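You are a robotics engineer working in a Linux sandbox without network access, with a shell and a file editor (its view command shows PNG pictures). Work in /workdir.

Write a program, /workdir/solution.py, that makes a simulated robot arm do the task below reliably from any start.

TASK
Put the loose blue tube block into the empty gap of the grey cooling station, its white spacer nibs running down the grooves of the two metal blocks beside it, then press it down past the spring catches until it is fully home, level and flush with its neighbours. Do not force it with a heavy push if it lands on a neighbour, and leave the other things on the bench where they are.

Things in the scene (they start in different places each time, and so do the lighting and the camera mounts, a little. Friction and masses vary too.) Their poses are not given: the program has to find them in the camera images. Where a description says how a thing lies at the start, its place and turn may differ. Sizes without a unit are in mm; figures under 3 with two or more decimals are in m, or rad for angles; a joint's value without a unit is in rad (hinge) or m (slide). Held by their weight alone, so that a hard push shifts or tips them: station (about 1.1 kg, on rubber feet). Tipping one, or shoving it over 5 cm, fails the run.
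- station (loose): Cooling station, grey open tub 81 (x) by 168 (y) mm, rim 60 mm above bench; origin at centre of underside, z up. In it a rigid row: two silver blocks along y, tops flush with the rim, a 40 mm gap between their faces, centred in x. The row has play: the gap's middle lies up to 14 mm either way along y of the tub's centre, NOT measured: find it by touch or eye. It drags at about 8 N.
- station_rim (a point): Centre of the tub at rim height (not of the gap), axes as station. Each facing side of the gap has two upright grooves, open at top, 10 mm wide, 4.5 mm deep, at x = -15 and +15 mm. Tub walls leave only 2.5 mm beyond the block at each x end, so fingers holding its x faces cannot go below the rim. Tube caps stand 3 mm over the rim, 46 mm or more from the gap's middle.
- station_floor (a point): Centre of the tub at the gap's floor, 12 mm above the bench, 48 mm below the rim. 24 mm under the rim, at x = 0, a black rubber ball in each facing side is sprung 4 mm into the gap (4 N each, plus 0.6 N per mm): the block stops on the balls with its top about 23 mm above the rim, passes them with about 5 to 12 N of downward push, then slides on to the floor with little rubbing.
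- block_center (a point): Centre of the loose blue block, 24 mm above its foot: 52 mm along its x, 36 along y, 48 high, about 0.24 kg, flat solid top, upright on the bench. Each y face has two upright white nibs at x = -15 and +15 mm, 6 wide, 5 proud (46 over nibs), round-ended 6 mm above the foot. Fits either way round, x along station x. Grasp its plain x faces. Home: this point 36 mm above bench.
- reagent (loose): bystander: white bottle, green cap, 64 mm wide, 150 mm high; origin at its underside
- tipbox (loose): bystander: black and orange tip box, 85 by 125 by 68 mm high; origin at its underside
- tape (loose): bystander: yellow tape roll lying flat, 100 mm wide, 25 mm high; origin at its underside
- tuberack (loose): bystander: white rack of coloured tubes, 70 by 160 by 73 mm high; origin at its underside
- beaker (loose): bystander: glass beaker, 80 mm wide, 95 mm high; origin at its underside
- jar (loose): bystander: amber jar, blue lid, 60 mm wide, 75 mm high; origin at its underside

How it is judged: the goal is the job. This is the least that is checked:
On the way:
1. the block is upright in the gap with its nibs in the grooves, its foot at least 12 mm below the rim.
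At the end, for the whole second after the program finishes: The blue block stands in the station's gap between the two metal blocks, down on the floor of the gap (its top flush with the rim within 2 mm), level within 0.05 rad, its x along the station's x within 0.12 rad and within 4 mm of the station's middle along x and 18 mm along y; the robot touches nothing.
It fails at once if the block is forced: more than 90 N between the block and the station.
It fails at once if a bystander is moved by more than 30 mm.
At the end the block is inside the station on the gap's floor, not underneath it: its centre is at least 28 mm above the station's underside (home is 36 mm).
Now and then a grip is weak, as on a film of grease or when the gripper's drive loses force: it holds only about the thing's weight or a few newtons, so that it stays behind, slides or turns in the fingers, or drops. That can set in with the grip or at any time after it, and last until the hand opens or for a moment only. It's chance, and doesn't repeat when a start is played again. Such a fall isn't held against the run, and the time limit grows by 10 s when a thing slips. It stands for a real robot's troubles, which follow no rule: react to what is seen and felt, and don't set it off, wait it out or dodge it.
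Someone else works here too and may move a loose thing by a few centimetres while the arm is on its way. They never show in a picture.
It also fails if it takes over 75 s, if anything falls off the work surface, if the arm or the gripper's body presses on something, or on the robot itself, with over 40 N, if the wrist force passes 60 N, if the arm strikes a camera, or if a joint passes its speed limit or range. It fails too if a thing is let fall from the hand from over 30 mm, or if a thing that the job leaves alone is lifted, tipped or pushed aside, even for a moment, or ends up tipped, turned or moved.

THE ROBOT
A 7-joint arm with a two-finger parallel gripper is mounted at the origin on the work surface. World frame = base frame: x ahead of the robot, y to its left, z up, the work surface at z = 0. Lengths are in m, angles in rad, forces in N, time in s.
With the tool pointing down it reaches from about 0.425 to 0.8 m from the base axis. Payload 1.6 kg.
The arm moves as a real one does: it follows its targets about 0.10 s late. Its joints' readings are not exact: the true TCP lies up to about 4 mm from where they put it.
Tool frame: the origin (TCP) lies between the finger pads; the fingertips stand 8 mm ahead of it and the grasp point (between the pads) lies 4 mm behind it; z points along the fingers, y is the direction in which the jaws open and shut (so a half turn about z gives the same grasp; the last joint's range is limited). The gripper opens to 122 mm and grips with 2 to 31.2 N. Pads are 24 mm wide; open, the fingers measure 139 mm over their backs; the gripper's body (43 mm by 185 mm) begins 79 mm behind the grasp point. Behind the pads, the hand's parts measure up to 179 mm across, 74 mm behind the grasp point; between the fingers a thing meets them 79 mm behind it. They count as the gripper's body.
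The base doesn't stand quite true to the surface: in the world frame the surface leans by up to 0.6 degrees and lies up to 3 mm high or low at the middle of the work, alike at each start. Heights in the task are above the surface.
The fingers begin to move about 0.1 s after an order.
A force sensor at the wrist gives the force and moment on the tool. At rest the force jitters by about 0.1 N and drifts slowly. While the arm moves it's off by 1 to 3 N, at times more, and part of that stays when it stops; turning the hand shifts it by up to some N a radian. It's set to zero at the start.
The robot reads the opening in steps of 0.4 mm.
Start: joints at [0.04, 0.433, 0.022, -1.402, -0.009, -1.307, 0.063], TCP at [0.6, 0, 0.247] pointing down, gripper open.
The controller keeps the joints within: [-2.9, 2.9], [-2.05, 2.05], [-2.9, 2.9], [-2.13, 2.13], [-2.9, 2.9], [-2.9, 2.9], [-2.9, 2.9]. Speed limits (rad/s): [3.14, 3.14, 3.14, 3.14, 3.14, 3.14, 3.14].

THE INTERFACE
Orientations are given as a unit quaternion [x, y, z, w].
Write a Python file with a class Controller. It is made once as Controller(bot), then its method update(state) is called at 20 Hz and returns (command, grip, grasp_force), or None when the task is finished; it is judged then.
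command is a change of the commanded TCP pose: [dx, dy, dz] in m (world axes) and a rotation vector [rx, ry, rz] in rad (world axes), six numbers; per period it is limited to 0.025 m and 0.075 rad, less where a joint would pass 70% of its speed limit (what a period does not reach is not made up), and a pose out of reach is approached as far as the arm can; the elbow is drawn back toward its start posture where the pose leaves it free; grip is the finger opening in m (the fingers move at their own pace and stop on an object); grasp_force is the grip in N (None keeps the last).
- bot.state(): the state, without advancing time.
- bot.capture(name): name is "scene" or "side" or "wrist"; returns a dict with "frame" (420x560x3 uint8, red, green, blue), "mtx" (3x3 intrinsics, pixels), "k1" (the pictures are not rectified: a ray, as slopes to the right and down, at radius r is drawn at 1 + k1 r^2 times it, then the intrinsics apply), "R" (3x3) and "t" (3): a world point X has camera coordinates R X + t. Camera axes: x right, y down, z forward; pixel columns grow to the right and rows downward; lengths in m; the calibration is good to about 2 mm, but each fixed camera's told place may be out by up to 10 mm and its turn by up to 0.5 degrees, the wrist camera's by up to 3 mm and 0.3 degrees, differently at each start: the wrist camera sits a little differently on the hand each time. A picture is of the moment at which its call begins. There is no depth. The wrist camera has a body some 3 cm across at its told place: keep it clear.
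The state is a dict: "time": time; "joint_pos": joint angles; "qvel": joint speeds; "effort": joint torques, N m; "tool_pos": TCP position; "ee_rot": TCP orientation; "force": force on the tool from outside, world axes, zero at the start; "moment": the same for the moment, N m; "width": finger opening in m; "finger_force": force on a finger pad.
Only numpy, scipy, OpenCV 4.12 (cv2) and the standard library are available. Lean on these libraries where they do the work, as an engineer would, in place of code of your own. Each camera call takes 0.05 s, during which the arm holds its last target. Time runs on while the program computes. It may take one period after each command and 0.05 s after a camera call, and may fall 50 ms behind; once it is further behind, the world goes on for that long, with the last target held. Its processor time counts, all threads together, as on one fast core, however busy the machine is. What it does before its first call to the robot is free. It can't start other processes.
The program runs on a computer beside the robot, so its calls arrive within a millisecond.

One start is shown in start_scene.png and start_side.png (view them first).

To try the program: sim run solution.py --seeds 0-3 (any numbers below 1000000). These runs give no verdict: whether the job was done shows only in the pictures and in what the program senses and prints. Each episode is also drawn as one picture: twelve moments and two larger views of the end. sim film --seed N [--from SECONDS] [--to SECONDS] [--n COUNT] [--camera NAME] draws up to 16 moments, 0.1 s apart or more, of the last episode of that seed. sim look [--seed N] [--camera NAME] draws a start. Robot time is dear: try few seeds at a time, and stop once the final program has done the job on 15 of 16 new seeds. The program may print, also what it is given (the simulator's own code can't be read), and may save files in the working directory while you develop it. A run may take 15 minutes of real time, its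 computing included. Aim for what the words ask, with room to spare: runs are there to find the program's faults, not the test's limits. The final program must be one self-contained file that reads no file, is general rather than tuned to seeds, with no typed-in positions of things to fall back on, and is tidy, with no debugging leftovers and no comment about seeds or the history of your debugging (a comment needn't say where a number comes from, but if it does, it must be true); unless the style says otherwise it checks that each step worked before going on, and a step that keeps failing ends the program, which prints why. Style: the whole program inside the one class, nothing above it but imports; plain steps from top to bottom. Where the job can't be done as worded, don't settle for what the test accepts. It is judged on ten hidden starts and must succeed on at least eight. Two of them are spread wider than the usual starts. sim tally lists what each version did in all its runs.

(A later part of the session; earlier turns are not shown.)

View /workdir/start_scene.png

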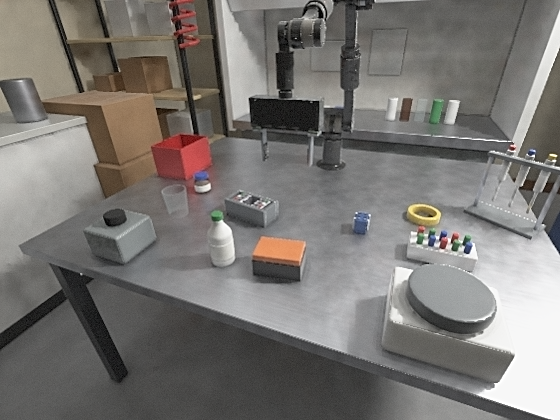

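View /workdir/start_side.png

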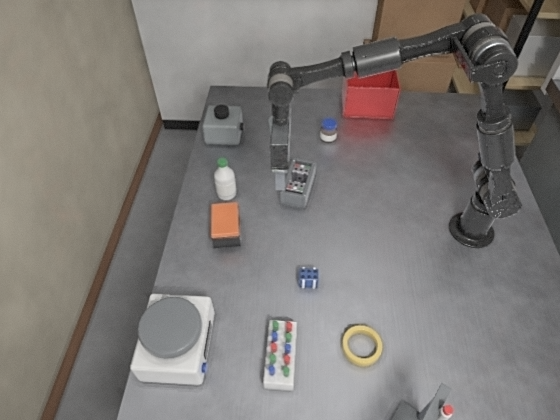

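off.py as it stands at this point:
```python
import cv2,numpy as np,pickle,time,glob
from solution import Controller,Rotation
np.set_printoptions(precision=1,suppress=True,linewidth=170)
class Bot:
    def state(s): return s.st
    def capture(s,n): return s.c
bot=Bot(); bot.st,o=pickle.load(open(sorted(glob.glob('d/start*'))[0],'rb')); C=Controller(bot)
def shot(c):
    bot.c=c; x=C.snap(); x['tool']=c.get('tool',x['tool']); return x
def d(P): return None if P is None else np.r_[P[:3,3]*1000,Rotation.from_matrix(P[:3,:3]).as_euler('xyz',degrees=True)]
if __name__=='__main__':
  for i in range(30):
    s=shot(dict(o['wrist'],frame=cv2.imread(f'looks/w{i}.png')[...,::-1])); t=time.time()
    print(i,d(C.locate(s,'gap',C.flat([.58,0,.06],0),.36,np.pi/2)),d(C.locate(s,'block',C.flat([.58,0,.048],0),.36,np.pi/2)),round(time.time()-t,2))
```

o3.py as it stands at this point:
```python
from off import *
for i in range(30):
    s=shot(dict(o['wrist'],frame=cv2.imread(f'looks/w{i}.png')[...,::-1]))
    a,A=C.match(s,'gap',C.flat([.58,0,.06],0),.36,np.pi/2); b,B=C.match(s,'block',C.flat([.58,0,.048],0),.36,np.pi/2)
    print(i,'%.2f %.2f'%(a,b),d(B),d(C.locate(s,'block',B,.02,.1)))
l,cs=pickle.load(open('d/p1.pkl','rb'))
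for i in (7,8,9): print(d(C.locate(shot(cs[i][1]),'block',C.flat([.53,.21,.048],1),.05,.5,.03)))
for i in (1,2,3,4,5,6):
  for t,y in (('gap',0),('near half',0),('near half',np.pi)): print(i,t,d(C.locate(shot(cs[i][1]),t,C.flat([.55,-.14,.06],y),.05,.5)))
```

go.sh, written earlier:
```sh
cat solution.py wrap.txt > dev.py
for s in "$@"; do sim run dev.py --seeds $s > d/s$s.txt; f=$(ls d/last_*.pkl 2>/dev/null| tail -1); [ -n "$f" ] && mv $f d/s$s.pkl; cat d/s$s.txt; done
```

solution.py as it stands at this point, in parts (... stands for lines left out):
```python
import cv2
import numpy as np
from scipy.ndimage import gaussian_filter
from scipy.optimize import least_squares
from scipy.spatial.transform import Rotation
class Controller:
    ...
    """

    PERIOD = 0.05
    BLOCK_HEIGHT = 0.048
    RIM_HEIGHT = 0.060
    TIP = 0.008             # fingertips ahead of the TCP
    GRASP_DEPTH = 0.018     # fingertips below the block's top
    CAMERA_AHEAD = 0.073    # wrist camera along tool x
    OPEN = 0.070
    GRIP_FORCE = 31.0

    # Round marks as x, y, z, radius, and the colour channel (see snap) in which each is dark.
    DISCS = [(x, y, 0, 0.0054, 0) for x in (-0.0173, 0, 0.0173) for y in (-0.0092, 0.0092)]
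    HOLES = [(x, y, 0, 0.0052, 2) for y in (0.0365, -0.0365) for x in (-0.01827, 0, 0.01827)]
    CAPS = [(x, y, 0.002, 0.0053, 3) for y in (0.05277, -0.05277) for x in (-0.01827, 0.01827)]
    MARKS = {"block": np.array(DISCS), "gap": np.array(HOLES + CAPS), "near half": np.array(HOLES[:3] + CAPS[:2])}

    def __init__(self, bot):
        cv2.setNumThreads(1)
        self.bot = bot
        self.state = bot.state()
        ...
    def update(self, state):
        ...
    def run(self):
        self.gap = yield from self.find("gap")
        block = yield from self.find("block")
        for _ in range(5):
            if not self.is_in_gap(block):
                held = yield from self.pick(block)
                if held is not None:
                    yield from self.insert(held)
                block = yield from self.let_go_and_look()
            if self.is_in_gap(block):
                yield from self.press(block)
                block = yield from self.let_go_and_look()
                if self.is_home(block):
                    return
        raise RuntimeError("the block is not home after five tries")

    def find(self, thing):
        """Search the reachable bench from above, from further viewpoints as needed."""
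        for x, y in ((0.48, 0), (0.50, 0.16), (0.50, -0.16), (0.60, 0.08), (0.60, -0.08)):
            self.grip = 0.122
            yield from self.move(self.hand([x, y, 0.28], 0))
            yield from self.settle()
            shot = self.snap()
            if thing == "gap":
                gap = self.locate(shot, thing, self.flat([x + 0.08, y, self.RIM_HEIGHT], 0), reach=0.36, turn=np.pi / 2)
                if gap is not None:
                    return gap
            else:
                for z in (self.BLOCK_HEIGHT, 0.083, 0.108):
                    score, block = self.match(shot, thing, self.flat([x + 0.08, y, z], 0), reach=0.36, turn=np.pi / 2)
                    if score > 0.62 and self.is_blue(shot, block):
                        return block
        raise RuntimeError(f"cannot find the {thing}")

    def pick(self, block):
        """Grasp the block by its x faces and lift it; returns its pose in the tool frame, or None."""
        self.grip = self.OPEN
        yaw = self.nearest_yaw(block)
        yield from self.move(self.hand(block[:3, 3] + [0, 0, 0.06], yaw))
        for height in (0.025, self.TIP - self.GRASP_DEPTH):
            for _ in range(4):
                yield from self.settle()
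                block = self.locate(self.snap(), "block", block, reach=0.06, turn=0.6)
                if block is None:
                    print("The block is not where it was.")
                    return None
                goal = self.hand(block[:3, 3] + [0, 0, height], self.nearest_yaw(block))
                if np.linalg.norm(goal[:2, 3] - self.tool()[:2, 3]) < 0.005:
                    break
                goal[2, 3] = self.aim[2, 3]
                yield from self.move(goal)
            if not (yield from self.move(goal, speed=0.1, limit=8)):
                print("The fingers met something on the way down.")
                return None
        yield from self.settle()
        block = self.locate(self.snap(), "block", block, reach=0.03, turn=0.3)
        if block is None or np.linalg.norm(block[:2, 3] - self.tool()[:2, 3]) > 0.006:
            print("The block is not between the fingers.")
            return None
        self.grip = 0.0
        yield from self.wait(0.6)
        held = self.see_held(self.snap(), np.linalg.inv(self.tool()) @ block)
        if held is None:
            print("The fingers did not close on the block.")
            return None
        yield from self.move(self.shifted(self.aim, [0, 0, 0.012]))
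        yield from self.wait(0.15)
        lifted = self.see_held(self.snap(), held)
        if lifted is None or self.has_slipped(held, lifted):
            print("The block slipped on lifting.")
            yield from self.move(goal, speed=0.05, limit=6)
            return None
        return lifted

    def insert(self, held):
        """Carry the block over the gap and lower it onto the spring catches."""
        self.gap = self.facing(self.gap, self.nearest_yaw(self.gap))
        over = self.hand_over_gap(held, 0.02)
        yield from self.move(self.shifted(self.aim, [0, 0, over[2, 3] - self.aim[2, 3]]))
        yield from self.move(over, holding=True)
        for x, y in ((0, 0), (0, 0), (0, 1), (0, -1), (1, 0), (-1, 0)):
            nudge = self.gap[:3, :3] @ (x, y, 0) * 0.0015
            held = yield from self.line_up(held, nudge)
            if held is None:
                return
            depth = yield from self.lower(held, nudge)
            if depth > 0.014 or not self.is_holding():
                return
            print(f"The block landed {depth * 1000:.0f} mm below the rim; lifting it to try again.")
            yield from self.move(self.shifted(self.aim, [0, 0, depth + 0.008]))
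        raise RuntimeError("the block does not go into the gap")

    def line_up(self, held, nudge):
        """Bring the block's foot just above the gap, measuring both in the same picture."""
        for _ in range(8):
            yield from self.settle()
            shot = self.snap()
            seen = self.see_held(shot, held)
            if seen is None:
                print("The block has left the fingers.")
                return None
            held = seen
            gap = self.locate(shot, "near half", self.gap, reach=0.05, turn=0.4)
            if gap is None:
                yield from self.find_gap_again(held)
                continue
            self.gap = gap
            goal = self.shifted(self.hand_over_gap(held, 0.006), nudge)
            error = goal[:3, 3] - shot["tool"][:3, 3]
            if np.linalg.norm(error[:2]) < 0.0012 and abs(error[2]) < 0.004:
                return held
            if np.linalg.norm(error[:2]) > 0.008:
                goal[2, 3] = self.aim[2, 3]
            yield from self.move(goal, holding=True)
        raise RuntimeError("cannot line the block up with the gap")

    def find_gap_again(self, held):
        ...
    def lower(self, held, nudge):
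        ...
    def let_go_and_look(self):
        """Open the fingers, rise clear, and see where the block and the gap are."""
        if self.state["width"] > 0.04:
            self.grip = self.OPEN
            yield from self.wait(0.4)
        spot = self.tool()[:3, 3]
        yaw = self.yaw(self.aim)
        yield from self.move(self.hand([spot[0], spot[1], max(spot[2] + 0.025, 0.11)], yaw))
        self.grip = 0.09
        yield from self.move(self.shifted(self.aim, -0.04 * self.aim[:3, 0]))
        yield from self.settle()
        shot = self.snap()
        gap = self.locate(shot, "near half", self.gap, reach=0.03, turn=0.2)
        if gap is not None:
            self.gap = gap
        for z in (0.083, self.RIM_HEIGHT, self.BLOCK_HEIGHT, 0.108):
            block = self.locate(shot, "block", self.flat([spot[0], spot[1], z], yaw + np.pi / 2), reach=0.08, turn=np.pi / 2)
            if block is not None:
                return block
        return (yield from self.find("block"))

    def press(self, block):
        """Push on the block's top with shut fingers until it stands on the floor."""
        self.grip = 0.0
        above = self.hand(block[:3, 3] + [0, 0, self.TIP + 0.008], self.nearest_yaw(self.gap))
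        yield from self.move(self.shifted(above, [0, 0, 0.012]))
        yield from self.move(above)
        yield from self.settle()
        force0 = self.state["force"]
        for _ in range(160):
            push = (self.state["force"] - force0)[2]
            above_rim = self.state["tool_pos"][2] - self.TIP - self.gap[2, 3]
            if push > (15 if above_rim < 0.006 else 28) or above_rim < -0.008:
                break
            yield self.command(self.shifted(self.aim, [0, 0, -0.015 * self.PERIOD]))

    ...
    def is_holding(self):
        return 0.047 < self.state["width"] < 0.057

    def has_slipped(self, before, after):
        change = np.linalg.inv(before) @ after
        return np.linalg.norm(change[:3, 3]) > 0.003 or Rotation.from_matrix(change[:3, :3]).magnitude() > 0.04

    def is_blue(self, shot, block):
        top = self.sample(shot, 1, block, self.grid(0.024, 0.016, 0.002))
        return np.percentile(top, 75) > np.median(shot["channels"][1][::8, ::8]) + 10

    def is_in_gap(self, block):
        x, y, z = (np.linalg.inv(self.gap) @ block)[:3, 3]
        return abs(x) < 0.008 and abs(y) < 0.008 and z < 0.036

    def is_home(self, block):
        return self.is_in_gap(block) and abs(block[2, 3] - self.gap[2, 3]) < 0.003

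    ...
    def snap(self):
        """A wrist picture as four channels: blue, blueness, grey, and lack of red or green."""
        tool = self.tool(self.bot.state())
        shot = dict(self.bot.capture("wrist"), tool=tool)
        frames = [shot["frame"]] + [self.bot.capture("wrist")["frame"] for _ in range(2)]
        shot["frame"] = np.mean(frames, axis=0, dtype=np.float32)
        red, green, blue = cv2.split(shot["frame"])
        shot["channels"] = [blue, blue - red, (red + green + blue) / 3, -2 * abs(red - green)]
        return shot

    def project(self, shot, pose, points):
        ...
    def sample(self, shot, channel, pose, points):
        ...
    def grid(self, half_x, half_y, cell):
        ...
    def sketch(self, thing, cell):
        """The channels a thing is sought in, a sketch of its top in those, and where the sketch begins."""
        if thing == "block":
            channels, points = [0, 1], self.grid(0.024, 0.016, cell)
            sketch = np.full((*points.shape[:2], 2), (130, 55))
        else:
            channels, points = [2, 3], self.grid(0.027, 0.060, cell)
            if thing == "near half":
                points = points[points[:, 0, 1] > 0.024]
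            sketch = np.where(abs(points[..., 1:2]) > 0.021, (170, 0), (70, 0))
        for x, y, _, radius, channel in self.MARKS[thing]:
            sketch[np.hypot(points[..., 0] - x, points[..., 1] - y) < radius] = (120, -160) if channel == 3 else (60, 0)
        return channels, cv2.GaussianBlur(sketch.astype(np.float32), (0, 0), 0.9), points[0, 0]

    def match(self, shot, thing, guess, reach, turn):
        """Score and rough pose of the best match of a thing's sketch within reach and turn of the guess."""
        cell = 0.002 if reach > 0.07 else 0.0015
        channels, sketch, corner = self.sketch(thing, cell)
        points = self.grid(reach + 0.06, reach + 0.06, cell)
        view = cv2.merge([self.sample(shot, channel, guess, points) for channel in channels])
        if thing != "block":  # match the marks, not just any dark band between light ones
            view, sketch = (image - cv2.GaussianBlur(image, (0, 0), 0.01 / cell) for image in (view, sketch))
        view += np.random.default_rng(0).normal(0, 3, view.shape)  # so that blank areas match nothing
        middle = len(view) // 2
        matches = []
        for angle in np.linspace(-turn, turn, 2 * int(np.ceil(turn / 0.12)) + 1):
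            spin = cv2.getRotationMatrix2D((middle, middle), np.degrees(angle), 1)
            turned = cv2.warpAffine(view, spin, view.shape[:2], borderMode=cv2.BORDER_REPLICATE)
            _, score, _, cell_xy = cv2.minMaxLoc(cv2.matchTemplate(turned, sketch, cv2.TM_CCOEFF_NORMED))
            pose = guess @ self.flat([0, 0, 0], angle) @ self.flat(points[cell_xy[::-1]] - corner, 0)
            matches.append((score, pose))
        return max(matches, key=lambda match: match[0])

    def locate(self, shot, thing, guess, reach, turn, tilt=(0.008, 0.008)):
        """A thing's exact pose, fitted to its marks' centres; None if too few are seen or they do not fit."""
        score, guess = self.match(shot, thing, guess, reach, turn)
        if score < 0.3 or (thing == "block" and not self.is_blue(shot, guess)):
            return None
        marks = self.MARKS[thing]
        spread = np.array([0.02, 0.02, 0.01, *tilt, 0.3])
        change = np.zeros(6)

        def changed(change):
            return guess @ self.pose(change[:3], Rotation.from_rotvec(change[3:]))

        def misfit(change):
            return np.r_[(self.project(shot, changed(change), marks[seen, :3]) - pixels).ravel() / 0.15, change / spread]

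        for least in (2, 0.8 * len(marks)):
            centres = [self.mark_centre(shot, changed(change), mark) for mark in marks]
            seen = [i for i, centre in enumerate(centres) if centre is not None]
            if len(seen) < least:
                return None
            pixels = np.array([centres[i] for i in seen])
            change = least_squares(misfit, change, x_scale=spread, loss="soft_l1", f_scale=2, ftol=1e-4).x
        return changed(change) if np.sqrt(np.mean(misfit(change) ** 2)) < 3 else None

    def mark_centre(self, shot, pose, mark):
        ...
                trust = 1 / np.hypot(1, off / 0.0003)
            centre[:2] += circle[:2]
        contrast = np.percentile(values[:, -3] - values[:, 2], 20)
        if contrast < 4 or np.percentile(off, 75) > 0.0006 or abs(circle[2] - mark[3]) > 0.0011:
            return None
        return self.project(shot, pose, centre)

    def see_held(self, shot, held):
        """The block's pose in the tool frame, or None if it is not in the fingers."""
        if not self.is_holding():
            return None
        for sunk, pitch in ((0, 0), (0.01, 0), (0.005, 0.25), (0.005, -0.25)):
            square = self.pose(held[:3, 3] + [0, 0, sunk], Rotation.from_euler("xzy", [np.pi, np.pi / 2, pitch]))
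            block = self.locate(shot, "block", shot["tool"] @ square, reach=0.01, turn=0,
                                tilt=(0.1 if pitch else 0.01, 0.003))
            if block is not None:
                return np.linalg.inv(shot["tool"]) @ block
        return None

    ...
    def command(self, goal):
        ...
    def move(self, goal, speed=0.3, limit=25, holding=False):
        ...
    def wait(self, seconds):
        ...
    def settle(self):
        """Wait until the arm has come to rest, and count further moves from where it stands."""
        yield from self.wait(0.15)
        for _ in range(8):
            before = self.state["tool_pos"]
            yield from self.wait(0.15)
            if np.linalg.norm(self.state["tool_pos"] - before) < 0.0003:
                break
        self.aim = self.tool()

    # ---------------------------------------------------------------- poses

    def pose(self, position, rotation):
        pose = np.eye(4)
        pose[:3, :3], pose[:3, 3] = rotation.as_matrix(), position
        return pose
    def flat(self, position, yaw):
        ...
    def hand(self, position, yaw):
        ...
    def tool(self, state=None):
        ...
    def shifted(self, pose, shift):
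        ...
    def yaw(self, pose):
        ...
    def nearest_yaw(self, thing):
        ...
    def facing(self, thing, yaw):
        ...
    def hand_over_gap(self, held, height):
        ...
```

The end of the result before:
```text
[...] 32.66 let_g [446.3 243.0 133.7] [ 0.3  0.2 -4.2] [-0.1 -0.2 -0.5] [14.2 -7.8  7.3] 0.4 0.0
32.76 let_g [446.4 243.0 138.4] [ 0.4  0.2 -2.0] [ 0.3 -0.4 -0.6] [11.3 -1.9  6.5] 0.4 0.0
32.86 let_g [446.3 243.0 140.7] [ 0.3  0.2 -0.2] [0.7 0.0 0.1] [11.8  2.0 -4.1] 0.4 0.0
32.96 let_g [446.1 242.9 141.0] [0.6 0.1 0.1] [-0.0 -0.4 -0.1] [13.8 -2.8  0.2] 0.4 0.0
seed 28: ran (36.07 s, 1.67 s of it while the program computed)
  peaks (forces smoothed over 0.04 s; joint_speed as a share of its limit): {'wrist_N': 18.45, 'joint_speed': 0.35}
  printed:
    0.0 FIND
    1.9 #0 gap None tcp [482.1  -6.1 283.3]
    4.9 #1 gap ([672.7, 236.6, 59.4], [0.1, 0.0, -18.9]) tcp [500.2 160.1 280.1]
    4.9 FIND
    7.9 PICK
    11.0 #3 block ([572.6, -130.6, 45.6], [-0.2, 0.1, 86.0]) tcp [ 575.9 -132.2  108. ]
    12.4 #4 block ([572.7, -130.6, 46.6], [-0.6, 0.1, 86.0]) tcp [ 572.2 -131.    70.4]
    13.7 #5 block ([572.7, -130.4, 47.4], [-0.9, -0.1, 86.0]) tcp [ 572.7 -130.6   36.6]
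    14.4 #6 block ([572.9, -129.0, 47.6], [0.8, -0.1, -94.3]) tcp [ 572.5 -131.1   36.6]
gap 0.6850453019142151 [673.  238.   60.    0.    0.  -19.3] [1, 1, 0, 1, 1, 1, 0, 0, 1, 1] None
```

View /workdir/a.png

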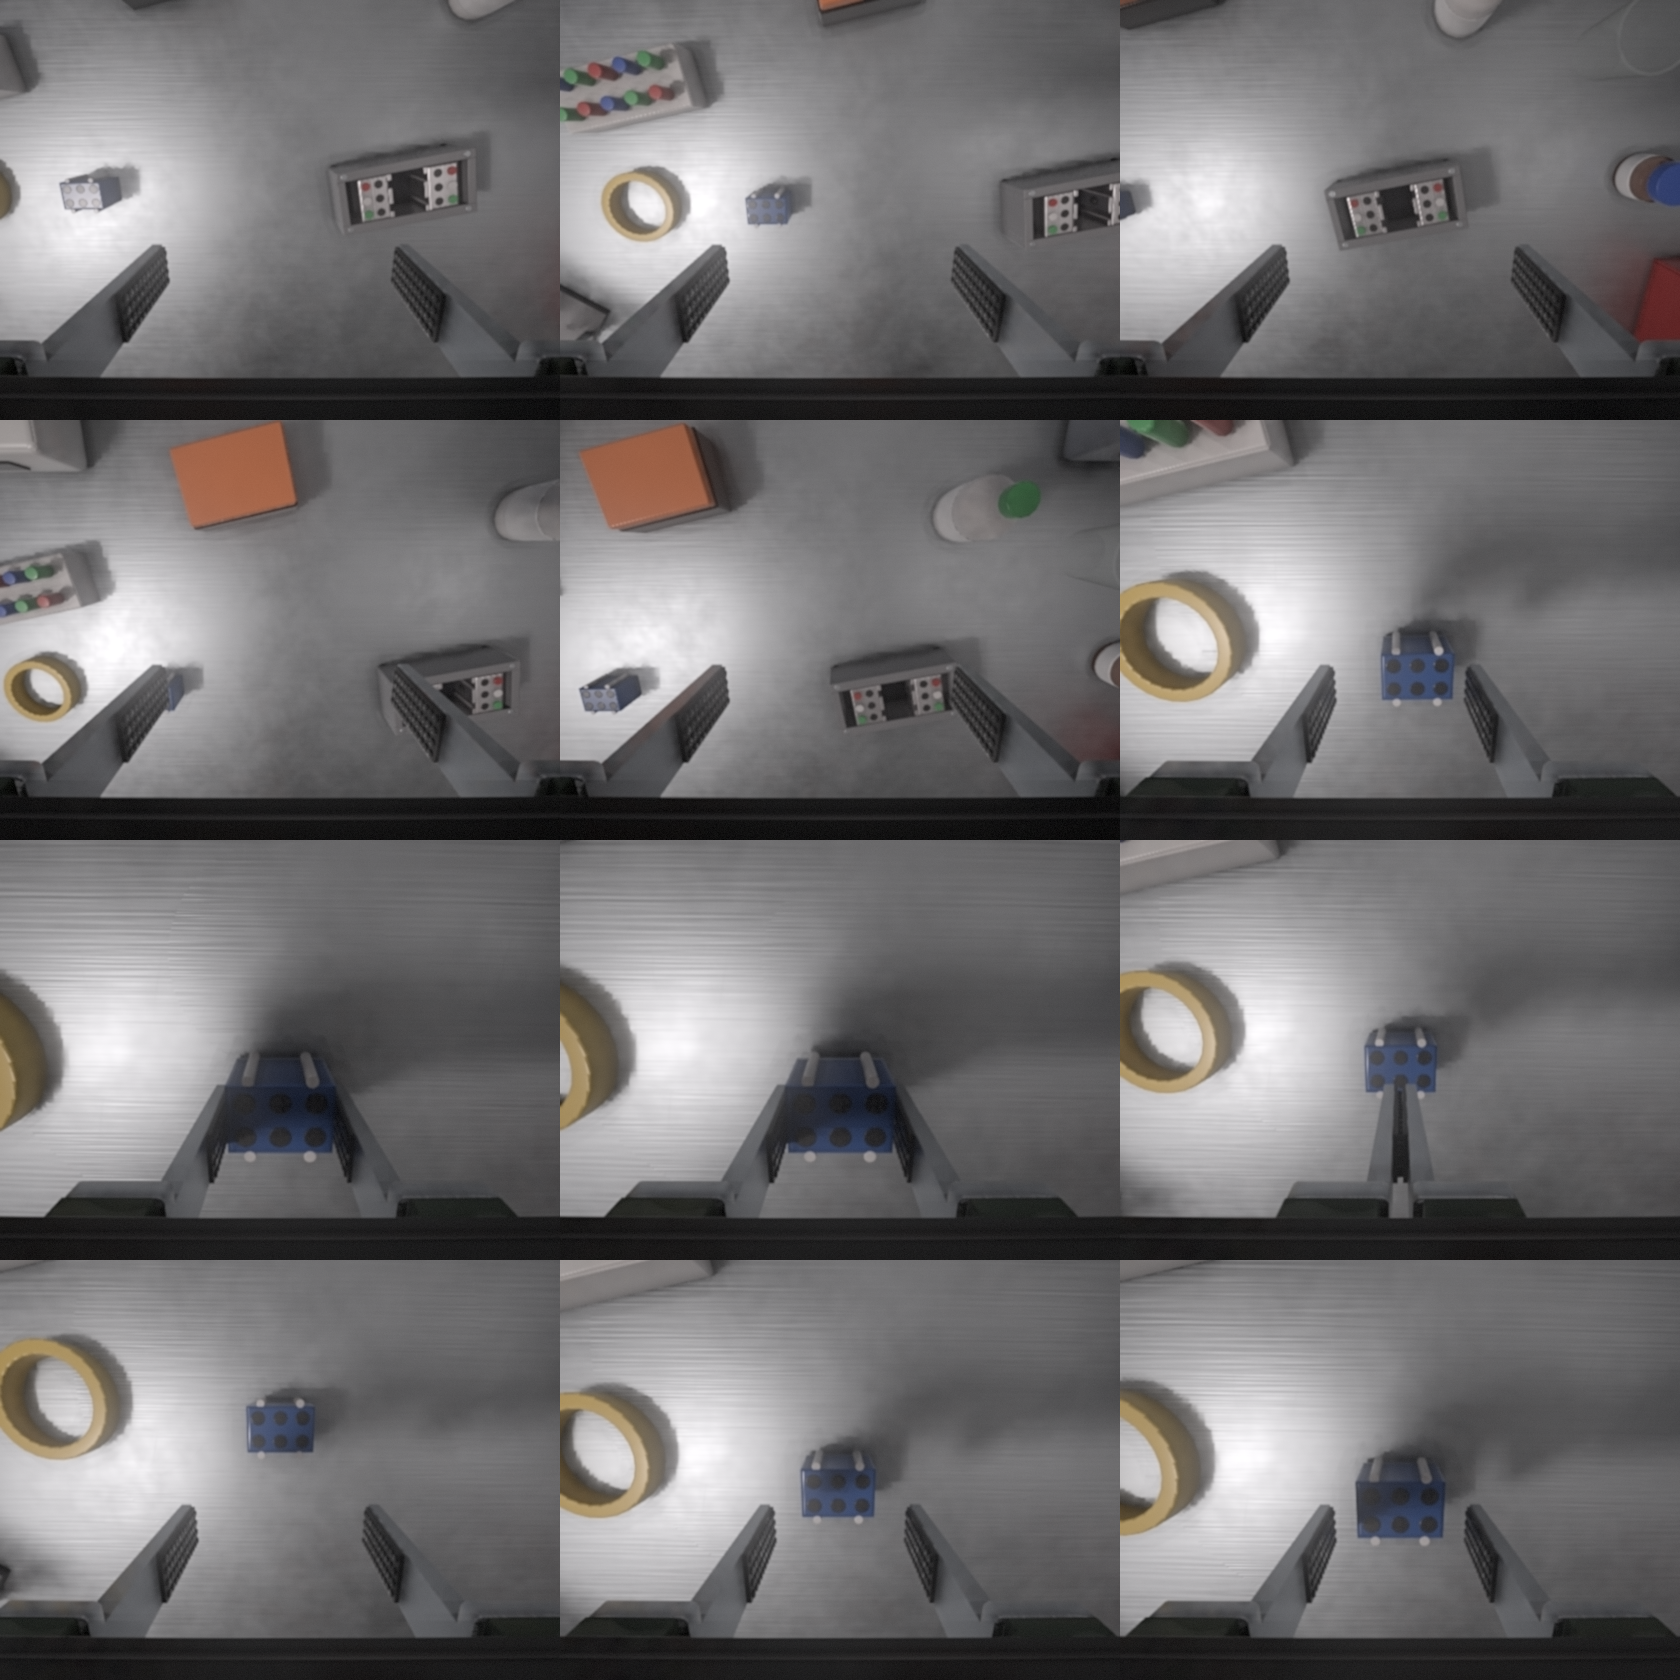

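```bash
cd /workdir; cat > o7.py <<'E'
from off import *
M0=C.MARKS['block'].copy(); M1=M0.copy(); M1[:,4]=1
for k in (0,1,2,11,6,15,22,28,12,9):
    l,S,c=pickle.load(open(f'd/s{k}.pkl','rb')); out=[]
    for i,t,g,a,kw,r in c:
        if r is None or t=='gap': continue
        s=shot(S[i]); C.MARKS['block']=M0
        n=sum(C.mark_centre(s,r,m) is not None for m in C.MARKS[t])
        if t=='block':
            C.MARKS['block']=M1; r2=C.locate(s,t,g,**kw)
            out.append('%d%s'%(n,'X' if r2 is None else (r2[:3,3]-r[:3,3])*1000 if 'tilt' in kw else '(%.1f)'%(1000*(r2[2,3]-r[2,3]))))
        else: out.append('h%d'%n)
    print(k,*out)
l,S,c=pickle.load(open(f'd/s9.pkl','rb'))
for i in (1,2,5):
    s=shot(S[i]); g=C.flat([.466,.256,.048],np.pi/2); sc,p=C.match(s,'block',g,.01,.1); top=C.sample(s,1,p,C.grid(.024,.016,.002)); print(sc,d(p),top.mean(),np.percentile(top,75),np.median(s['channels'][1]))
print([ (np.median(x:=shot(dict(o['wrist'],frame=cv2.imread(f'looks/w{i}.png')[...,::-1]))['channels'][1]).item()) for i in range(30)])
E
python3 o7.py
```

```text
0 6(0.0) 6(0.2) 6(0.1) 6[-0.1  0.1 -0. ] 6[-0.1  0.2  0.2] 6[-0.   0.2  0.2] h5 6[-0.   0.2  0.2] h5 h5 6(-0.5) h5 6(-0.7)
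1 6(-0.3) 6(0.2) 6(0.8) 6[-0.1  0.   0.1] 6[-0.1  0.   0.1] 6[-0.3  0.6 -0.9] h5 6[-0.3  0.6 -0.8] h5 h5 6(-0.4) h5 6(-0.6)
2 6(-0.0) 6(0.1) 6(0.5) 6(0.4) 6[0.2 0.3 0.5] 6[0.1 0.2 0.3] 6[ 0.   0.1 -0. ] h5 6[ 0.   0.1 -0. ] h5 h5 6(-0.8) h5 6(-1.2)
11 6(-1.6) 6(-1.0) 6(-0.4) 6[-0.2  0.  -0.3] 6[-0.3  0.  -0.3] 6[-0.1  0.1 -0.3] h5 6[-0.   0.1 -0.4] h5 h5 6(-0.6) h5 6(-0.5)
6 6(-1.2) 6(-0.4) 6(-0.1) 6[-0.3  0.1 -0.1] 6[-0.4  0.1 -0.3] 6[-0.1 -0.1 -0.1] h5 6[-0.1 -0.   0.1] h5 6[-0.1 -0.   0. ] h5 6[-0.1 -0.1 -0. ] h5 h5 6(-0.5) h5 6(-0.7)
15 6(-1.3) 6(-0.6) 6(-0.1) 6[ 0.1 -0.1 -0. ] 6[ 0.1 -0.1 -0.1] 5[-0.  -0.6 -0.8] h5 6[-0.2 -0.8 -1.4] h5 h5 6(-0.3) h5 6(-0.7)
22 6(-1.0) 6(-0.0) 6(0.1) 6[0.1 0.1 0. ] 6[0.1 0.1 0.1] 6[0.1 0.2 0.2] h5 6[0.1 0.2 0.1] h5 6[0.1 0.3 0.2] h5 h5 6(-0.5) h5 6(-0.7)
28 6(-0.5) 6(0.0) 6(0.2) 6[ 0.2 -0.1  0.1] 6[ 0.2 -0.1  0.1] 6[-0.4 -1.2 -1.9] h5 6[-0.5 -1.4 -2.2] h5 h5 6(0.0) h5 6(-0.5)
12 6(-2.5) 6(-1.7) 6(-1.0) 6[-0.6 -0.7 -1.6] 6[-0.6 -0.7 -1.4] 6[ 0.1 -0.2 -0.1] h5 6[ 0.1 -0.2 -0.1] h5 h5 6(-0.7) h5 6(-0.6)
9 6(-2.0) 6(-1.3) 6(-0.0) 6(-0.2) 6[-0.1  0.2  0. ] 6[-0.2  0.2 -0.2] 6(-2.3) 6(-1.2) 6(-0.4) 6(0.3) 6[-0.3  0.2 -0.6] 6[-0.4  0.2 -0.8] 6[-0.1  0.2 -0.1] h5 6[-0.1  0.3 -0.1] h5 h5 6(-1.3) h5 6(-1.5)
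0.33151835203170776 [466. 256.  48.   0.   0.  90.] 2.909855 4.7220907 0.6666641
0.5929712653160095 [466. 253.  48.   0.   0.  90.] 16.301992 21.478281 0.6666565
0.6167225241661072 [466. 256.  48.   0.   0.  90.] 12.116356 15.917285 0.33333588
[0.0, 2.0, -1.0, -3.0, 2.0, -1.0, -3.0, 0.0, 4.0, 0.0, 2.0, 1.0, 1.0, -1.0, 1.0, 1.0, 2.0, 3.0, 3.0, 0.0, 2.0, -2.0, 5.0, 0.0, 0.0, 2.0, 1.0, 5.0, -1.0, 2.0]
```

```bash
cd /workdir; cat > o8.py <<'E'
from off import *
V={'blue':lambda r,g,b:b,'b-r':lambda r,g,b:b-r,'2b-r':lambda r,g,b:2*b-r,'ratio':lambda r,g,b:150*(b-r)/(b+r+10),'log':lambda r,g,b:70*np.log(b+5),'b-g':lambda r,g,b:b-.5*g-.2*r}
M=C.MARKS['block']; M[:,4]=4
for n,f in V.items():
  res=[];fail=0
  for k in (0,1,2,11,6,15,22,28,12):
    l,S,c=pickle.load(open(f'd/s{k}.pkl','rb')); H=[]
    for i,t,g,a,kw,r in c:
        if r is None or 'tilt' not in kw: continue
        s=shot(S[i]); s['channels'].append(f(*cv2.split(s['frame']))); r2=C.locate(s,t,g,**kw)
        if r2 is None: fail+=1
        else: H.append((np.linalg.inv(s['tool'])@r2@[0,0,-.048,1])[:3]*1000)
    res.append(np.ptp(H,axis=0))
  res=np.array(res); print(n,fail,'foot x',res[:,0],'y',res[:,1].max().round(2),'z',res[:,2])
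E
python3 o8.py
```

```text
blue 0 foot x [0.3 0.4 0.3 0.3 0.6 1.2 0.3 2.4 0.2] y 0.12 z [0.1 0.4 0.2 0.2 0.6 0.9 0.4 1.7 0.4]
b-r 0 foot x [0.2 0.2 0.2 0.1 0.2 0.3 0.1 0.6 0.9] y 0.16 z [0.2 0.7 0.2 0.2 0.2 0.5 0.2 0.9 1. ]
2b-r 0 foot x [0.3 0.4 0.3 0.3 0.5 0.9 0.2 1.1 0.3] y 0.12 z [0.1 0.3 0.2 0.2 0.3 0.7 0.4 0.7 0.1]
ratio 2 foot x [0.1 0.1 0.3 0.5 0.1 0.5 0.2 0.8 0.4] y 0.16 z [0.2 0.2 0.3 0.3 0.2 1.  0.2 1.3 0.1]
log 0 foot x [0.3 0.4 0.3 0.5 0.7 1.2 0.2 1.9 0.5] y 0.15 z [0.1 0.3 0.3 0.2 0.6 0.9 0.4 1.2 0.1]
b-g 0 foot x [0.3 0.3 0.3 0.3 0.4 0.7 0.2 0.9 0.3] y 0.12 z [0.1 0.2 0.2 0.2 0.3 0.5 0.3 0.5 0.1]
```

```bash
cd /workdir; python3 - <<'E'
s=open('solution.py').read()
def rep(a,b):
    global s
    assert a in s,a
    s=s.replace(a,b)
def cut(a,b,new):
    global s
    i=s.index(a); j=s.index(b,i); s=s[:i]+new+s[j:]
rep("[blue, blue - red,","[blue - 0.4 * (red + green), blue - red,")
rep("four channels: blue, blueness, grey, and lack of red or green.","four channels: light blue, pure blue, grey, and lack of red or green.")
rep("(130, 55))","(115, 55))")
cut("    def is_blue(","    def is_in_gap(","")
rep(''' or (thing == "block" and not self.is_blue(shot, guess))''',"")
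rep('''            _, score, _, cell_xy = cv2.minMaxLoc(cv2.matchTemplate(turned, sketch, cv2.TM_CCOEFF_NORMED))
''','''            scores = cv2.matchTemplate(turned, sketch, cv2.TM_CCOEFF_NORMED)
            if thing == "block":
                blue = cv2.blur(turned[..., 1], sketch.shape[1::-1], anchor=(0, 0))
                scores *= blue[:scores.shape[0], :scores.shape[1]] > shot["bench blue"] + 7
            _, score, _, cell_xy = cv2.minMaxLoc(scores)
''')
rep("        return shot\n",'''        shot["bench blue"] = np.median(shot["channels"][1][::8, ::8])
        return shot
''')
rep("(2, 0.8 * len(marks))","(2, min(len(marks) - 1, 7))")
open('solution.py','w').write(s)
E
python3 o3.py | head -30; python3 o8.py | head -0; cat >> o7.py <<'E'
for i in (1,2,3,4,5):
    s=shot(S[i]); sc,p=C.match(s,'block',C.flat([.58,0,.048],0),.36,np.pi/2); print(sc,d(p))
E
python3 o7.py
```

```text
0 0.41 0.87 [544. -34.  48.   0.   0.   0.] [541.1 -34.5  42.2  -0.   -0.1   1.7]
1 0.70 0.82 [504.3  94.2  48.    0.    0.   32.1] [499.3  96.8  39.1  -0.2  -0.   34.1]
2 0.60 0.85 [546.1 -56.6  48.    0.    0.  -45. ] [542.2 -57.6  39.1   0.   -0.2 -44.1]
3 0.62 0.59 [526.4 196.7  48.    0.    0.   57.9] [523.5 199.   42.2  -0.1  -0.4  59.2]
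4 0.68 0.86 [ 569.2 -175.1   48.     0.     0.    57.9] [ 567.  -180.7   38.6   -0.1   -0.    56.6]
5 0.70 0.89 [507.3 100.7  48.    0.    0.   32.1] [501.6 103.5  37.6  -0.3   0.   33. ]
6 0.75 0.90 [ 663.5 -186.1   48.     0.     0.   -77.1] [ 663.3 -189.6   41.6    0.3   -0.4  -80. ]
7 0.72 0.83 [442.  137.5  48.    0.    0.  -25.7] [436.2 142.   38.6  -0.    0.4 -23.7]
8 0.71 0.89 [606.5 -81.8  48.    0.    0.   19.3] [605.5 -82.7  41.2   0.2   0.3  18.6]
9 0.49 0.56 [466. 256.  48.   0.   0. -90.] None
10 0.70 0.37 [ 441.6 -255.2   48.     0.     0.   -25.7] None
11 0.73 0.81 [464.8 -29.2  48.    0.    0.   57.9] [459.8 -30.7  39.1  -0.3   0.2  56.5]
12 0.51 0.35 [414.5 191.4  48.    0.    0.  -32.1] None
13 0.49 0.84 [512.4  85.1  48.    0.    0.  -57.9] [509.   86.9  42.6   0.1  -0.1 -58.2]
14 0.43 0.39 [483.4 234.4  48.    0.    0.  -77.1] None
15 0.59 0.79 [ 447.2 -299.    48.     0.     0.   -77.1] [ 447.5 -299.6   47.9   -0.     0.8  -81.2]
16 0.58 0.86 [609.1 256.   48.    0.    0.   19.3] [608.1 259.5  42.1  -0.2  -0.4  16.4]
17 0.61 0.79 [ 428. -140.   48.    0.    0.    0.] [ 424.3 -141.9   42.     0.    -0.1    1.1]
18 0.40 -0.00 [176. 396.  48.   0.   0. -90.] None
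19 0.55 0.83 [495.1 282.8  48.    0.    0.  -45. ] [491.7 289.   40.7   0.1   0.1 -43.1]
20 0.32 0.85 [554.4  80.9  48.    0.    0.  -64.3] [552.8  82.   41.2   0.2   0.2 -67.9]
21 0.62 0.38 [ 498.2 -195.7   48.     0.     0.    51.4] None
22 0.77 0.87 [537.8  21.9  48.    0.    0.  -12.9] [532.9  22.5  36.4  -0.    0.1 -10.1]
23 0.63 0.89 [528.7 -74.1  48.    0.    0.  -32.1] [525.7 -75.8  42.8   0.3   0.1 -31.8]
24 0.74 0.81 [424.4  87.5  48.    0.    0.   19.3] [419.7  88.7  43.   -0.1  -0.   18.5]
25 0.77 0.47 [ 396.2 -172.5   48.     0.     0.    45. ] None
26 0.52 0.45 [ 467.2 -115.7   48.     0.     0.    57.9] None
27 0.73 0.88 [528.2  94.4  48.    0.    0.   -6.4] [524.6  96.4  38.5  -0.1   0.3  -4.1]
28 0.75 0.84 [ 575.2 -132.3   48.     0.     0.    83.6] [ 572.3 -134.7   41.6   -0.3   -0.1   86. ]
29 0.52 0.78 [ 452.3 -311.7   48.     0.     0.    83.6] [ 450.4 -314.1   45.5   -0.2   -0.3   86.3]
0 6(0.0) 6(0.2) 6(0.1) 6[-0.1  0.1 -0. ] 6[-0.1  0.2  0.2] 6[-0.   0.2  0.2] h5 6[-0.   0.2  0.2] h5 h5 6(-0.5) h5 6(-0.7)
1 6(-0.3) 6(0.2) 6(0.8) 6[-0.1  0.   0.1] 6[-0.1  0.   0.1] 6[-0.3  0.6 -0.9] h5 6[-0.3  0.6 -0.8] h5 h5 6(-0.4) h5 6(-0.6)
2 6(-0.0) 6(0.1) 6(0.5) 6(0.4) 6[0.2 0.3 0.5] 6[0.1 0.2 0.3] 6[ 0.   0.1 -0. ] h5 6[ 0.   0.1 -0. ] h5 h5 6(-0.8) h5 6(-1.2)
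11 6(-1.6) 6(-1.0) 6(-0.4) 6[-0.2  0.  -0.3] 6[-0.3  0.  -0.3] 6[-0.1  0.1 -0.3] h5 6[-0.   0.1 -0.4] h5 h5 6(-0.6) h5 6(-0.5)
6 6(-1.2) 6(-0.4) 6(-0.1) 6[-0.3  0.1 -0.1] 6[-0.4  0.1 -0.3] 6[-0.1 -0.1 -0.1] h5 6[-0.1 -0.   0.1] h5 6[-0.1 -0.   0. ] h5 6[-0.1 -0.1 -0. ] h5 h5 6(-0.5) h5 6(-0.7)
15 6(-1.3) 6(-0.6) 6(-0.1) 6[ 0.1 -0.1 -0. ] 6[ 0.1 -0.1 -0.1] 6[-0.  -0.6 -0.8] h5 6[-0.2 -0.8 -1.4] h5 h5 6(-0.3) h5 6(-0.7)
22 6(-1.0) 6(-0.0) 6(0.1) 6[0.1 0.1 0. ] 6[0.1 0.1 0.1] 6[0.1 0.2 0.2] h5 6[0.1 0.2 0.1] h5 6[0.1 0.3 0.2] h5 h5 6(-0.5) h5 6(-0.7)
28 6(-0.5) 6(0.0) 6(0.2) 6[ 0.2 -0.1  0.1] 6[ 0.2 -0.1  0.1] 6[-0.4 -1.2 -1.9] h5 6[-0.5 -1.4 -2.2] h5 h5 6(0.0) h5 6(-0.5)
12 6(-2.5) 6(-1.7) 6(-1.0) 6[-0.6 -0.7 -1.6] 6[-0.6 -0.7 -1.4] 6[ 0.1 -0.2 -0.1] h5 6[ 0.1 -0.2 -0.1] h5 h5 6(-0.7) h5 6(-0.6)
9 6(-2.0) 6(-1.3) 6(-0.0) 6(-0.2) 6[-0.1  0.2  0. ] 6[-0.2  0.2 -0.2] 6(-2.3) 6(-1.2) 6(-0.4) 6(0.3) 6[-0.3  0.2 -0.6] 6[-0.4  0.2 -0.8] 6[-0.1  0.2 -0.1] h5 6[-0.1  0.3 -0.1] h5 h5 6(-1.2) h5 6(-1.5)
0.0 [515.1 204.3  48.    0.    0.   84.3] 1.115852 1.2142313 0.6666641
0.7635090947151184 [466.  254.5  48.    0.    0.   90. ] 15.961204 21.140406 0.6666565
0.7372437715530396 [466. 256.  48.   0.   0.  90.] 12.116356 15.917285 0.33333588
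[0.0, 2.0, -1.0, -3.0, 2.0, -1.0, -3.0, 0.0, 4.0, 0.0, 2.0, 1.0, 1.0, -1.0, 1.0, 1.0, 2.0, 3.0, 3.0, 0.0, 2.0, -2.0, 5.0, 0.0, 0.0, 2.0, 1.0, 5.0, -1.0, 2.0]
-0.0 [176. 396.  48.   0.   0. -90.]
0.7923583984375 [466. 254.  48.   0.   0. -90.]
0.16128544509410858 [490.2 207.3  48.    0.    0.  -83.6]
0.23627515137195587 [473.  229.4  48.    0.    0.   -6.4]
0.7547301054000854 [466. 256.  48.   0.   0. -90.]
Traceback (most recent call last):
  File "/workdir/o3.py", line 7, in <module>
    for i in (7,8,9): print(d(C.locate(shot(cs[i][1]),'block',C.flat([.53,.21,.048],1),.05,.5,.03)))
                              ~~~~~~~~^^^^^^^^^^^^^^^^^^^^^^^^^^^^^^^^^^^^^^^^^^^^^^^^^^^^^^^^^^^^
  File "/workdir/solution.py", line 318, in locate
    spread = np.array([0.02, 0.02, 0.01, *tilt, 0.3])
                      ^^^^^^^^^^^^^^^^^^^^^^^^^^^^^^
TypeError: Value after * must be an iterable, not float
Exception ignored on flushing sys.stdout:
BrokenPipeError: [Errno 32] Broken pipe
```

```bash
cd /workdir; python3 - <<'E'
s=open('solution.py').read()
def rep(a,b):
    global s
    assert a in s,a
    s=s.replace(a,b)
def cut(a,b,new):
    global s
    i=s.index(a); j=s.index(b,i); s=s[:i]+new+s[j:]
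rep("    CAMERA_AHEAD = 0.073    # wrist camera along tool x\n","")
rep("    GRIP_FORCE = 31.0\n",'''    GRIP_FORCE = 31.0
    MIN_REACH = 0.435
    LOOK_HEIGHT = 0.135     # the fingertips clear the block even if it stands on the station
    TOP_HEIGHTS = (0.048, 0.060, 0.083, 0.108)  # block on the bench, home, on the catches, on the rim
    VIEWPOINTS = ((0.48, 0), (0.50, 0.16), (0.50, -0.16), (0.60, 0.12), (0.60, -0.12))
''')
rep('self.find("gap")','self.find_gap()');rep('block = yield from self.find("block")','block = yield from self.find_block()')
cut("    def find(self","        yield from self.settle()\n        block = self.locate(self.snap(), \"block\", block, reach=0.03",'''    def survey(self, x, y):
        """A picture of the bench from high above."""
        self.grip = 0.122
        yield from self.move(self.hand([x, y, 0.28], 0))
        yield from self.settle()
        return self.snap()

    def find_gap(self):
        for x, y in self.VIEWPOINTS:
            shot = yield from self.survey(x, y)
            gap = self.locate(shot, "gap", self.flat([x + 0.08, y, self.RIM_HEIGHT], 0), reach=0.36, turn=np.pi / 2)
            if gap is not None:
                return gap
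        raise RuntimeError("cannot find the station")

    def find_block(self):
        """Spot the block from high above, then make sure of it from close by."""
        for x, y in self.VIEWPOINTS:
            shot = yield from self.survey(x, y)
            for z in (self.BLOCK_HEIGHT, self.BLOCK_HEIGHT + 0.045):
                score, block = self.match(shot, "block", self.flat([x + 0.08, y, z], 0), reach=0.36, turn=np.pi / 2)
                if score > 0.55:
                    yield from self.move(self.hand([*block[:2, 3], self.LOOK_HEIGHT], self.nearest_yaw(block)))
                    yield from self.settle()
                    block = self.see_block(self.snap(), block[:2, 3])
                    if block is not None:
                        return block
                    break
        raise RuntimeError("cannot find the block standing upright")

    def pick(self, block):
        """Grasp the block by its x faces and lift it; returns its pose in the tool frame, or None."""
        self.grip = self.OPEN
        for _ in range(3):
            yield from self.move(self.hand(block[:3, 3] + [0, 0, 0.032], self.nearest_yaw(block)))
            yield from self.settle()
            block = self.locate(self.snap(), "block", block, reach=0.05, turn=0.5)
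            if block is None:
                print("The block is not where it was.")
                return None
            if np.linalg.norm(block[:2, 3] - self.tool()[:2, 3]) < 0.005:
                break
        goal = self.hand(block[:3, 3] + [0, 0, self.TIP - self.GRASP_DEPTH], self.nearest_yaw(block))
        if not (yield from self.move(goal, speed=0.07, limit=5)):
            print("The fingers met something on the way down.")
            return None
''')
rep("self.move(goal, speed=0.05, limit=6)","self.move(goal, speed=0.05, limit=4)")
rep("over = self.hand_over_gap(held, 0.02)","over = self.hand_over_gap(held, 0.022)")
rep("over[2, 3] - self.aim[2, 3]]))","max(0, over[2, 3] - self.aim[2, 3])]), holding=True)")
rep('''        for _ in range(8):
            yield from self.settle()
            shot = self.snap()
            seen = self.see_held(shot, held)
            if seen is None:
                print("The block has left the fingers.")
                return None
            held = seen
            gap = self.locate(shot, "near half", self.gap, reach=0.05, turn=0.4)
            if gap is None:
                yield from self.find_gap_again(held)
                continue
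            self.gap = gap
''','''        looked_again = False
        for attempt in range(8):
            yield from self.settle()
            shot = self.snap()
            held = self.see_held(shot, held)
            if held is None:
                print("The block has left the fingers.")
                return None
            gap = self.locate(shot, "near half", self.gap, reach=0.05, turn=0.4)
            if gap is not None:
                self.gap = gap
            elif not looked_again:
                yield from self.find_gap_again(held)
                looked_again = True
                continue
''')
rep("< 0.0012 and","< 0.0012 + 0.0003 * attempt and")
rep('''> 0.008:
                goal[2, 3] = self.aim[2, 3]''','''> 0.008:
                goal[2, 3] += 0.016''')
rep('''            yield from self.settle()
            gap = self.locate(self.snap(), "gap", self.gap, reach=0.1''','''            yield from self.settle()
            if not self.is_holding():
                return
            gap = self.locate(self.snap(), "gap", self.gap, reach=0.1''')
cut("        spot = self.tool()","    def press(",'''        spot, yaw = self.aim[:3, 3], self.yaw(self.aim)
        clear = self.hand([*spot[:2], max(spot[2] + 0.02, self.LOOK_HEIGHT)], yaw)
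        yield from self.move(clear, limit=np.inf)
        self.grip = 0.1
        yield from self.move(self.shifted(clear, -0.035 * clear[:3, 0]))
        yield from self.settle()
        shot = self.snap()
        gap = self.locate(shot, "near half", self.facing(self.gap, yaw), reach=0.05, turn=0.4)
        if gap is not None:
            self.gap = gap
        block = self.see_block(shot, spot[:2])
        if block is None:
            block = yield from self.find_block()
        return block

''')
rep("        return self.is_in_gap(block) and abs(block[2, 3] - self.gap[2, 3]) < 0.003",'''        height, level = block[2, 3] - self.gap[2, 3], block[:3, 2] @ self.gap[:3, 2]
        return self.is_in_gap(block) and height < 0.001 and level > np.cos(0.05)''')
rep('''    def see_held(''','''    def see_block(self, shot, spot):
        """The pose of the loose block near a spot, whatever it stands on, or None."""
        matches = [self.match(shot, "block", self.flat([*spot, z], 0), reach=0.1, turn=np.pi / 2) for z in self.TOP_HEIGHTS]
        _, rough = max(matches, key=lambda match: match[0])
        block = self.locate(shot, "block", rough, reach=0.01, turn=0.1)
        if block is None:
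            block = self.locate(shot, "block", rough, reach=0.01, turn=0.1, tilt=(0.2, 0.2))
        return block

    def see_held(''')
cut("    def move(","    def wait(",'''    def move(self, goal, speed=0.3, limit=10, holding=False):
        """Move smoothly; stops and returns False on a sudden push over the limit or a dropped block."""
        start, usual = self.aim, self.state["force"]
        shift = goal[:3, 3] - start[:3, 3]
        turn = Rotation.from_matrix(goal[:3, :3] @ start[:3, :3].T).as_rotvec()
        length, angle = np.linalg.norm(shift), np.linalg.norm(turn)
        duration = max(1.9 * length / speed, 1.9 * angle / 1.3, np.sqrt(length / 0.05), np.sqrt(angle / 0.6))
        nearest = min(self.MIN_REACH, np.hypot(*start[:2, 3]), np.hypot(*goal[:2, 3]))
        for u in np.linspace(0, 1, int(duration / self.PERIOD) + 2)[1:]:
            usual = 0.9 * usual + 0.1 * self.state["force"]
            if np.linalg.norm(self.state["force"] - usual) > limit or (holding and not self.is_holding()):
                return False
            share = u ** 3 * (10 - 15 * u + 6 * u * u)
            position = start[:3, 3] + share * shift
            position[:2] *= max(1, nearest / np.hypot(*position[:2]))
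            yield self.command(self.pose(position, Rotation.from_rotvec(share * turn) * Rotation.from_matrix(start[:3, :3])))
        return True

''')
open('solution.py','w').write(s)
w=open('wrap.txt').read().replace("'find pick","'find_gap find_block find_gap_again pick")
w+='''
def _mv(s,*a,**k):
    r=yield from _B.move(s,*a,**k)
    if not r: print('%.1f MOVE STOPPED'%s.state['time'],np.round(s.state['force'],1),s.state['width'])
    return r
Controller.move=_mv
'''
open('wrap.txt','w').write(w)
E
cat > br.sh <<'E'
for s in "$@"; do grep -vE '^ +[0-9.]+ #|drawn|^1 run|printed' d/s$s.txt | tr -s ' ' | sed 's/(forces smoothed.*limit)//' | tr '\n' '|'; echo; grep '#' d/s$s.txt | grep None; tail -5 d/s$s.txt | grep '#'; done
E
bash go.sh 24 17 >/dev/null; bash br.sh 24 17; cat d/s24.txt
```

```text
seed 24: ran (33.09 s, 1.84 s of it while the program computed)| peaks : {'wrist_N': 17.79, 'joint_speed': 0.44}; upsets: ['block was moved 35 mm at 4.8 s']| 0.0 FIND_GAP| 1.9 FIND_BLOCK| 6.5 PICK| 11.6 INSERT| 15.6 LINE_UP| 18.7 LOWER| -> 0.02220838602107833 [2.2 1.5 0.4] [ 599.6 -220.6 74.3]| 21.0 LET_GO_AND_LOOK| 23.9 PRESS| -> None [ 0.5 4.1 15.5] [ 603.1 -220.6 71.9]| 29.0 LET_GO_AND_LOOK| Done: the block is home.|
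    31.3 #10 near half ([603.1, -221.3, 59.1], [-0.1, 0.0, -179.7]) tcp [ 603.4 -183.1  135.2]
    31.3 #10 block ([602.5, -221.4, 58.3], [-0.1, -0.1, 0.3]) tcp [ 603.4 -183.1  135.2]
seed 17: ran (33.23 s, 1.88 s of it while the program computed)| peaks : {'wrist_N': 20.02, 'joint_speed': 0.49}| 0.0 FIND_GAP| 1.9 FIND_BLOCK| 7.8 PICK| 12.7 INSERT| 16.6 LINE_UP| 18.8 LOWER| -> 0.022340054092347003 [-1.8 -1.8 -1.7] [589.7 129.1 77.9]| 21.0 LET_GO_AND_LOOK| 23.9 PRESS| -> None [-9.7 -1.5 16.3] [592.2 129.3 72.9]| 28.8 LET_GO_AND_LOOK| Done: the block is home.|
    31.4 #10 near half ([588.7, 130.2, 62.6], [0.3, -0.2, -5.5]) tcp [589.3  94.8 135.1]
    31.4 #10 block ([590.7, 129.9, 61.5], [0.2, 0.1, -5.4]) tcp [589.3  94.8 135.1]
seed 24: ran (33.09 s, 1.84 s of it while the program computed)
  peaks (forces smoothed over 0.04 s; joint_speed as a share of its limit): {'wrist_N': 17.79, 'joint_speed': 0.44}; upsets: ['block was moved 35 mm at 4.8 s']
  printed:
    0.0 FIND_GAP
    1.9 #0 gap ([602.9, -220.0, 57.0], [0.1, -0.1, 0.2]) tcp [482.1  -6.1 283.3]
    1.9 FIND_BLOCK
    6.5 #2 block ([393.2, 69.8, 44.6], [-0.3, 0.1, 18.4]) tcp [423.5  87.5 134.7]
    6.5 PICK
    8.4 #3 block ([393.9, 69.9, 47.5], [-0.7, -0.1, 18.3]) tcp [393.2  69.9  76.6]
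    10.0 #4 block ([393.7, 69.9, 48.5], [-0.9, -0.2, 18.3]) tcp [393.8  69.8  37.5]
    10.8 #5 block ([395.0, 70.2, 48.6], [0.7, -0.3, -161.5]) tcp [392.   69.7  37.5]
    11.6 #6 block ([396.2, 70.1, 59.3], [0.9, -0.1, -161.6]) tcp [393.3  69.5  48.2]
    11.6 INSERT
    15.6 LINE_UP
    16.6 #7 block ([602.7, -220.0, 126.4], [-0.4, 0.2, -179.8]) tcp [ 599.8 -219.7  115.9]
    16.6 #7 near half ([603.0, -220.7, 59.3], [-0.1, 0.1, -179.8]) tcp [ 599.8 -219.7  115.9]
    18.7 #8 block ([602.3, -220.5, 109.8], [-0.1, -0.2, -179.7]) tcp [ 599.4 -220.3   99.4]
    18.7 #8 near half ([602.8, -220.5, 59.0], [-0.1, 0.1, -179.7]) tcp [ 599.4 -220.3   99.4]
    18.7 LOWER
       -> 0.02220838602107833 [2.2 1.5 0.4] [ 599.6 -220.6   74.3]
    21.0 LET_GO_AND_LOOK
    23.9 #9 near half ([603.1, -221.3, 59.3], [-0.1, 0.0, -179.7]) tcp [ 599.  -186.2  138.3]
    23.9 #9 block ([602.3, -221.5, 83.3], [0.0, -0.2, 0.3]) tcp [ 599.  -186.2  138.3]
    23.9 PRESS
       -> None [ 0.5  4.1 15.5] [ 603.1 -220.6   71.9]
    29.0 LET_GO_AND_LOOK
    31.3 #10 near half ([603.1, -221.3, 59.1], [-0.1, 0.0, -179.7]) tcp [ 603.4 -183.1  135.2]
    31.3 #10 block ([602.5, -221.4, 58.3], [-0.1, -0.1, 0.3]) tcp [ 603.4 -183.1  135.2]
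    Done: the block is home.
seed 24 drawn, picture: /workdir/pics/film_16_24.png
1 run
```

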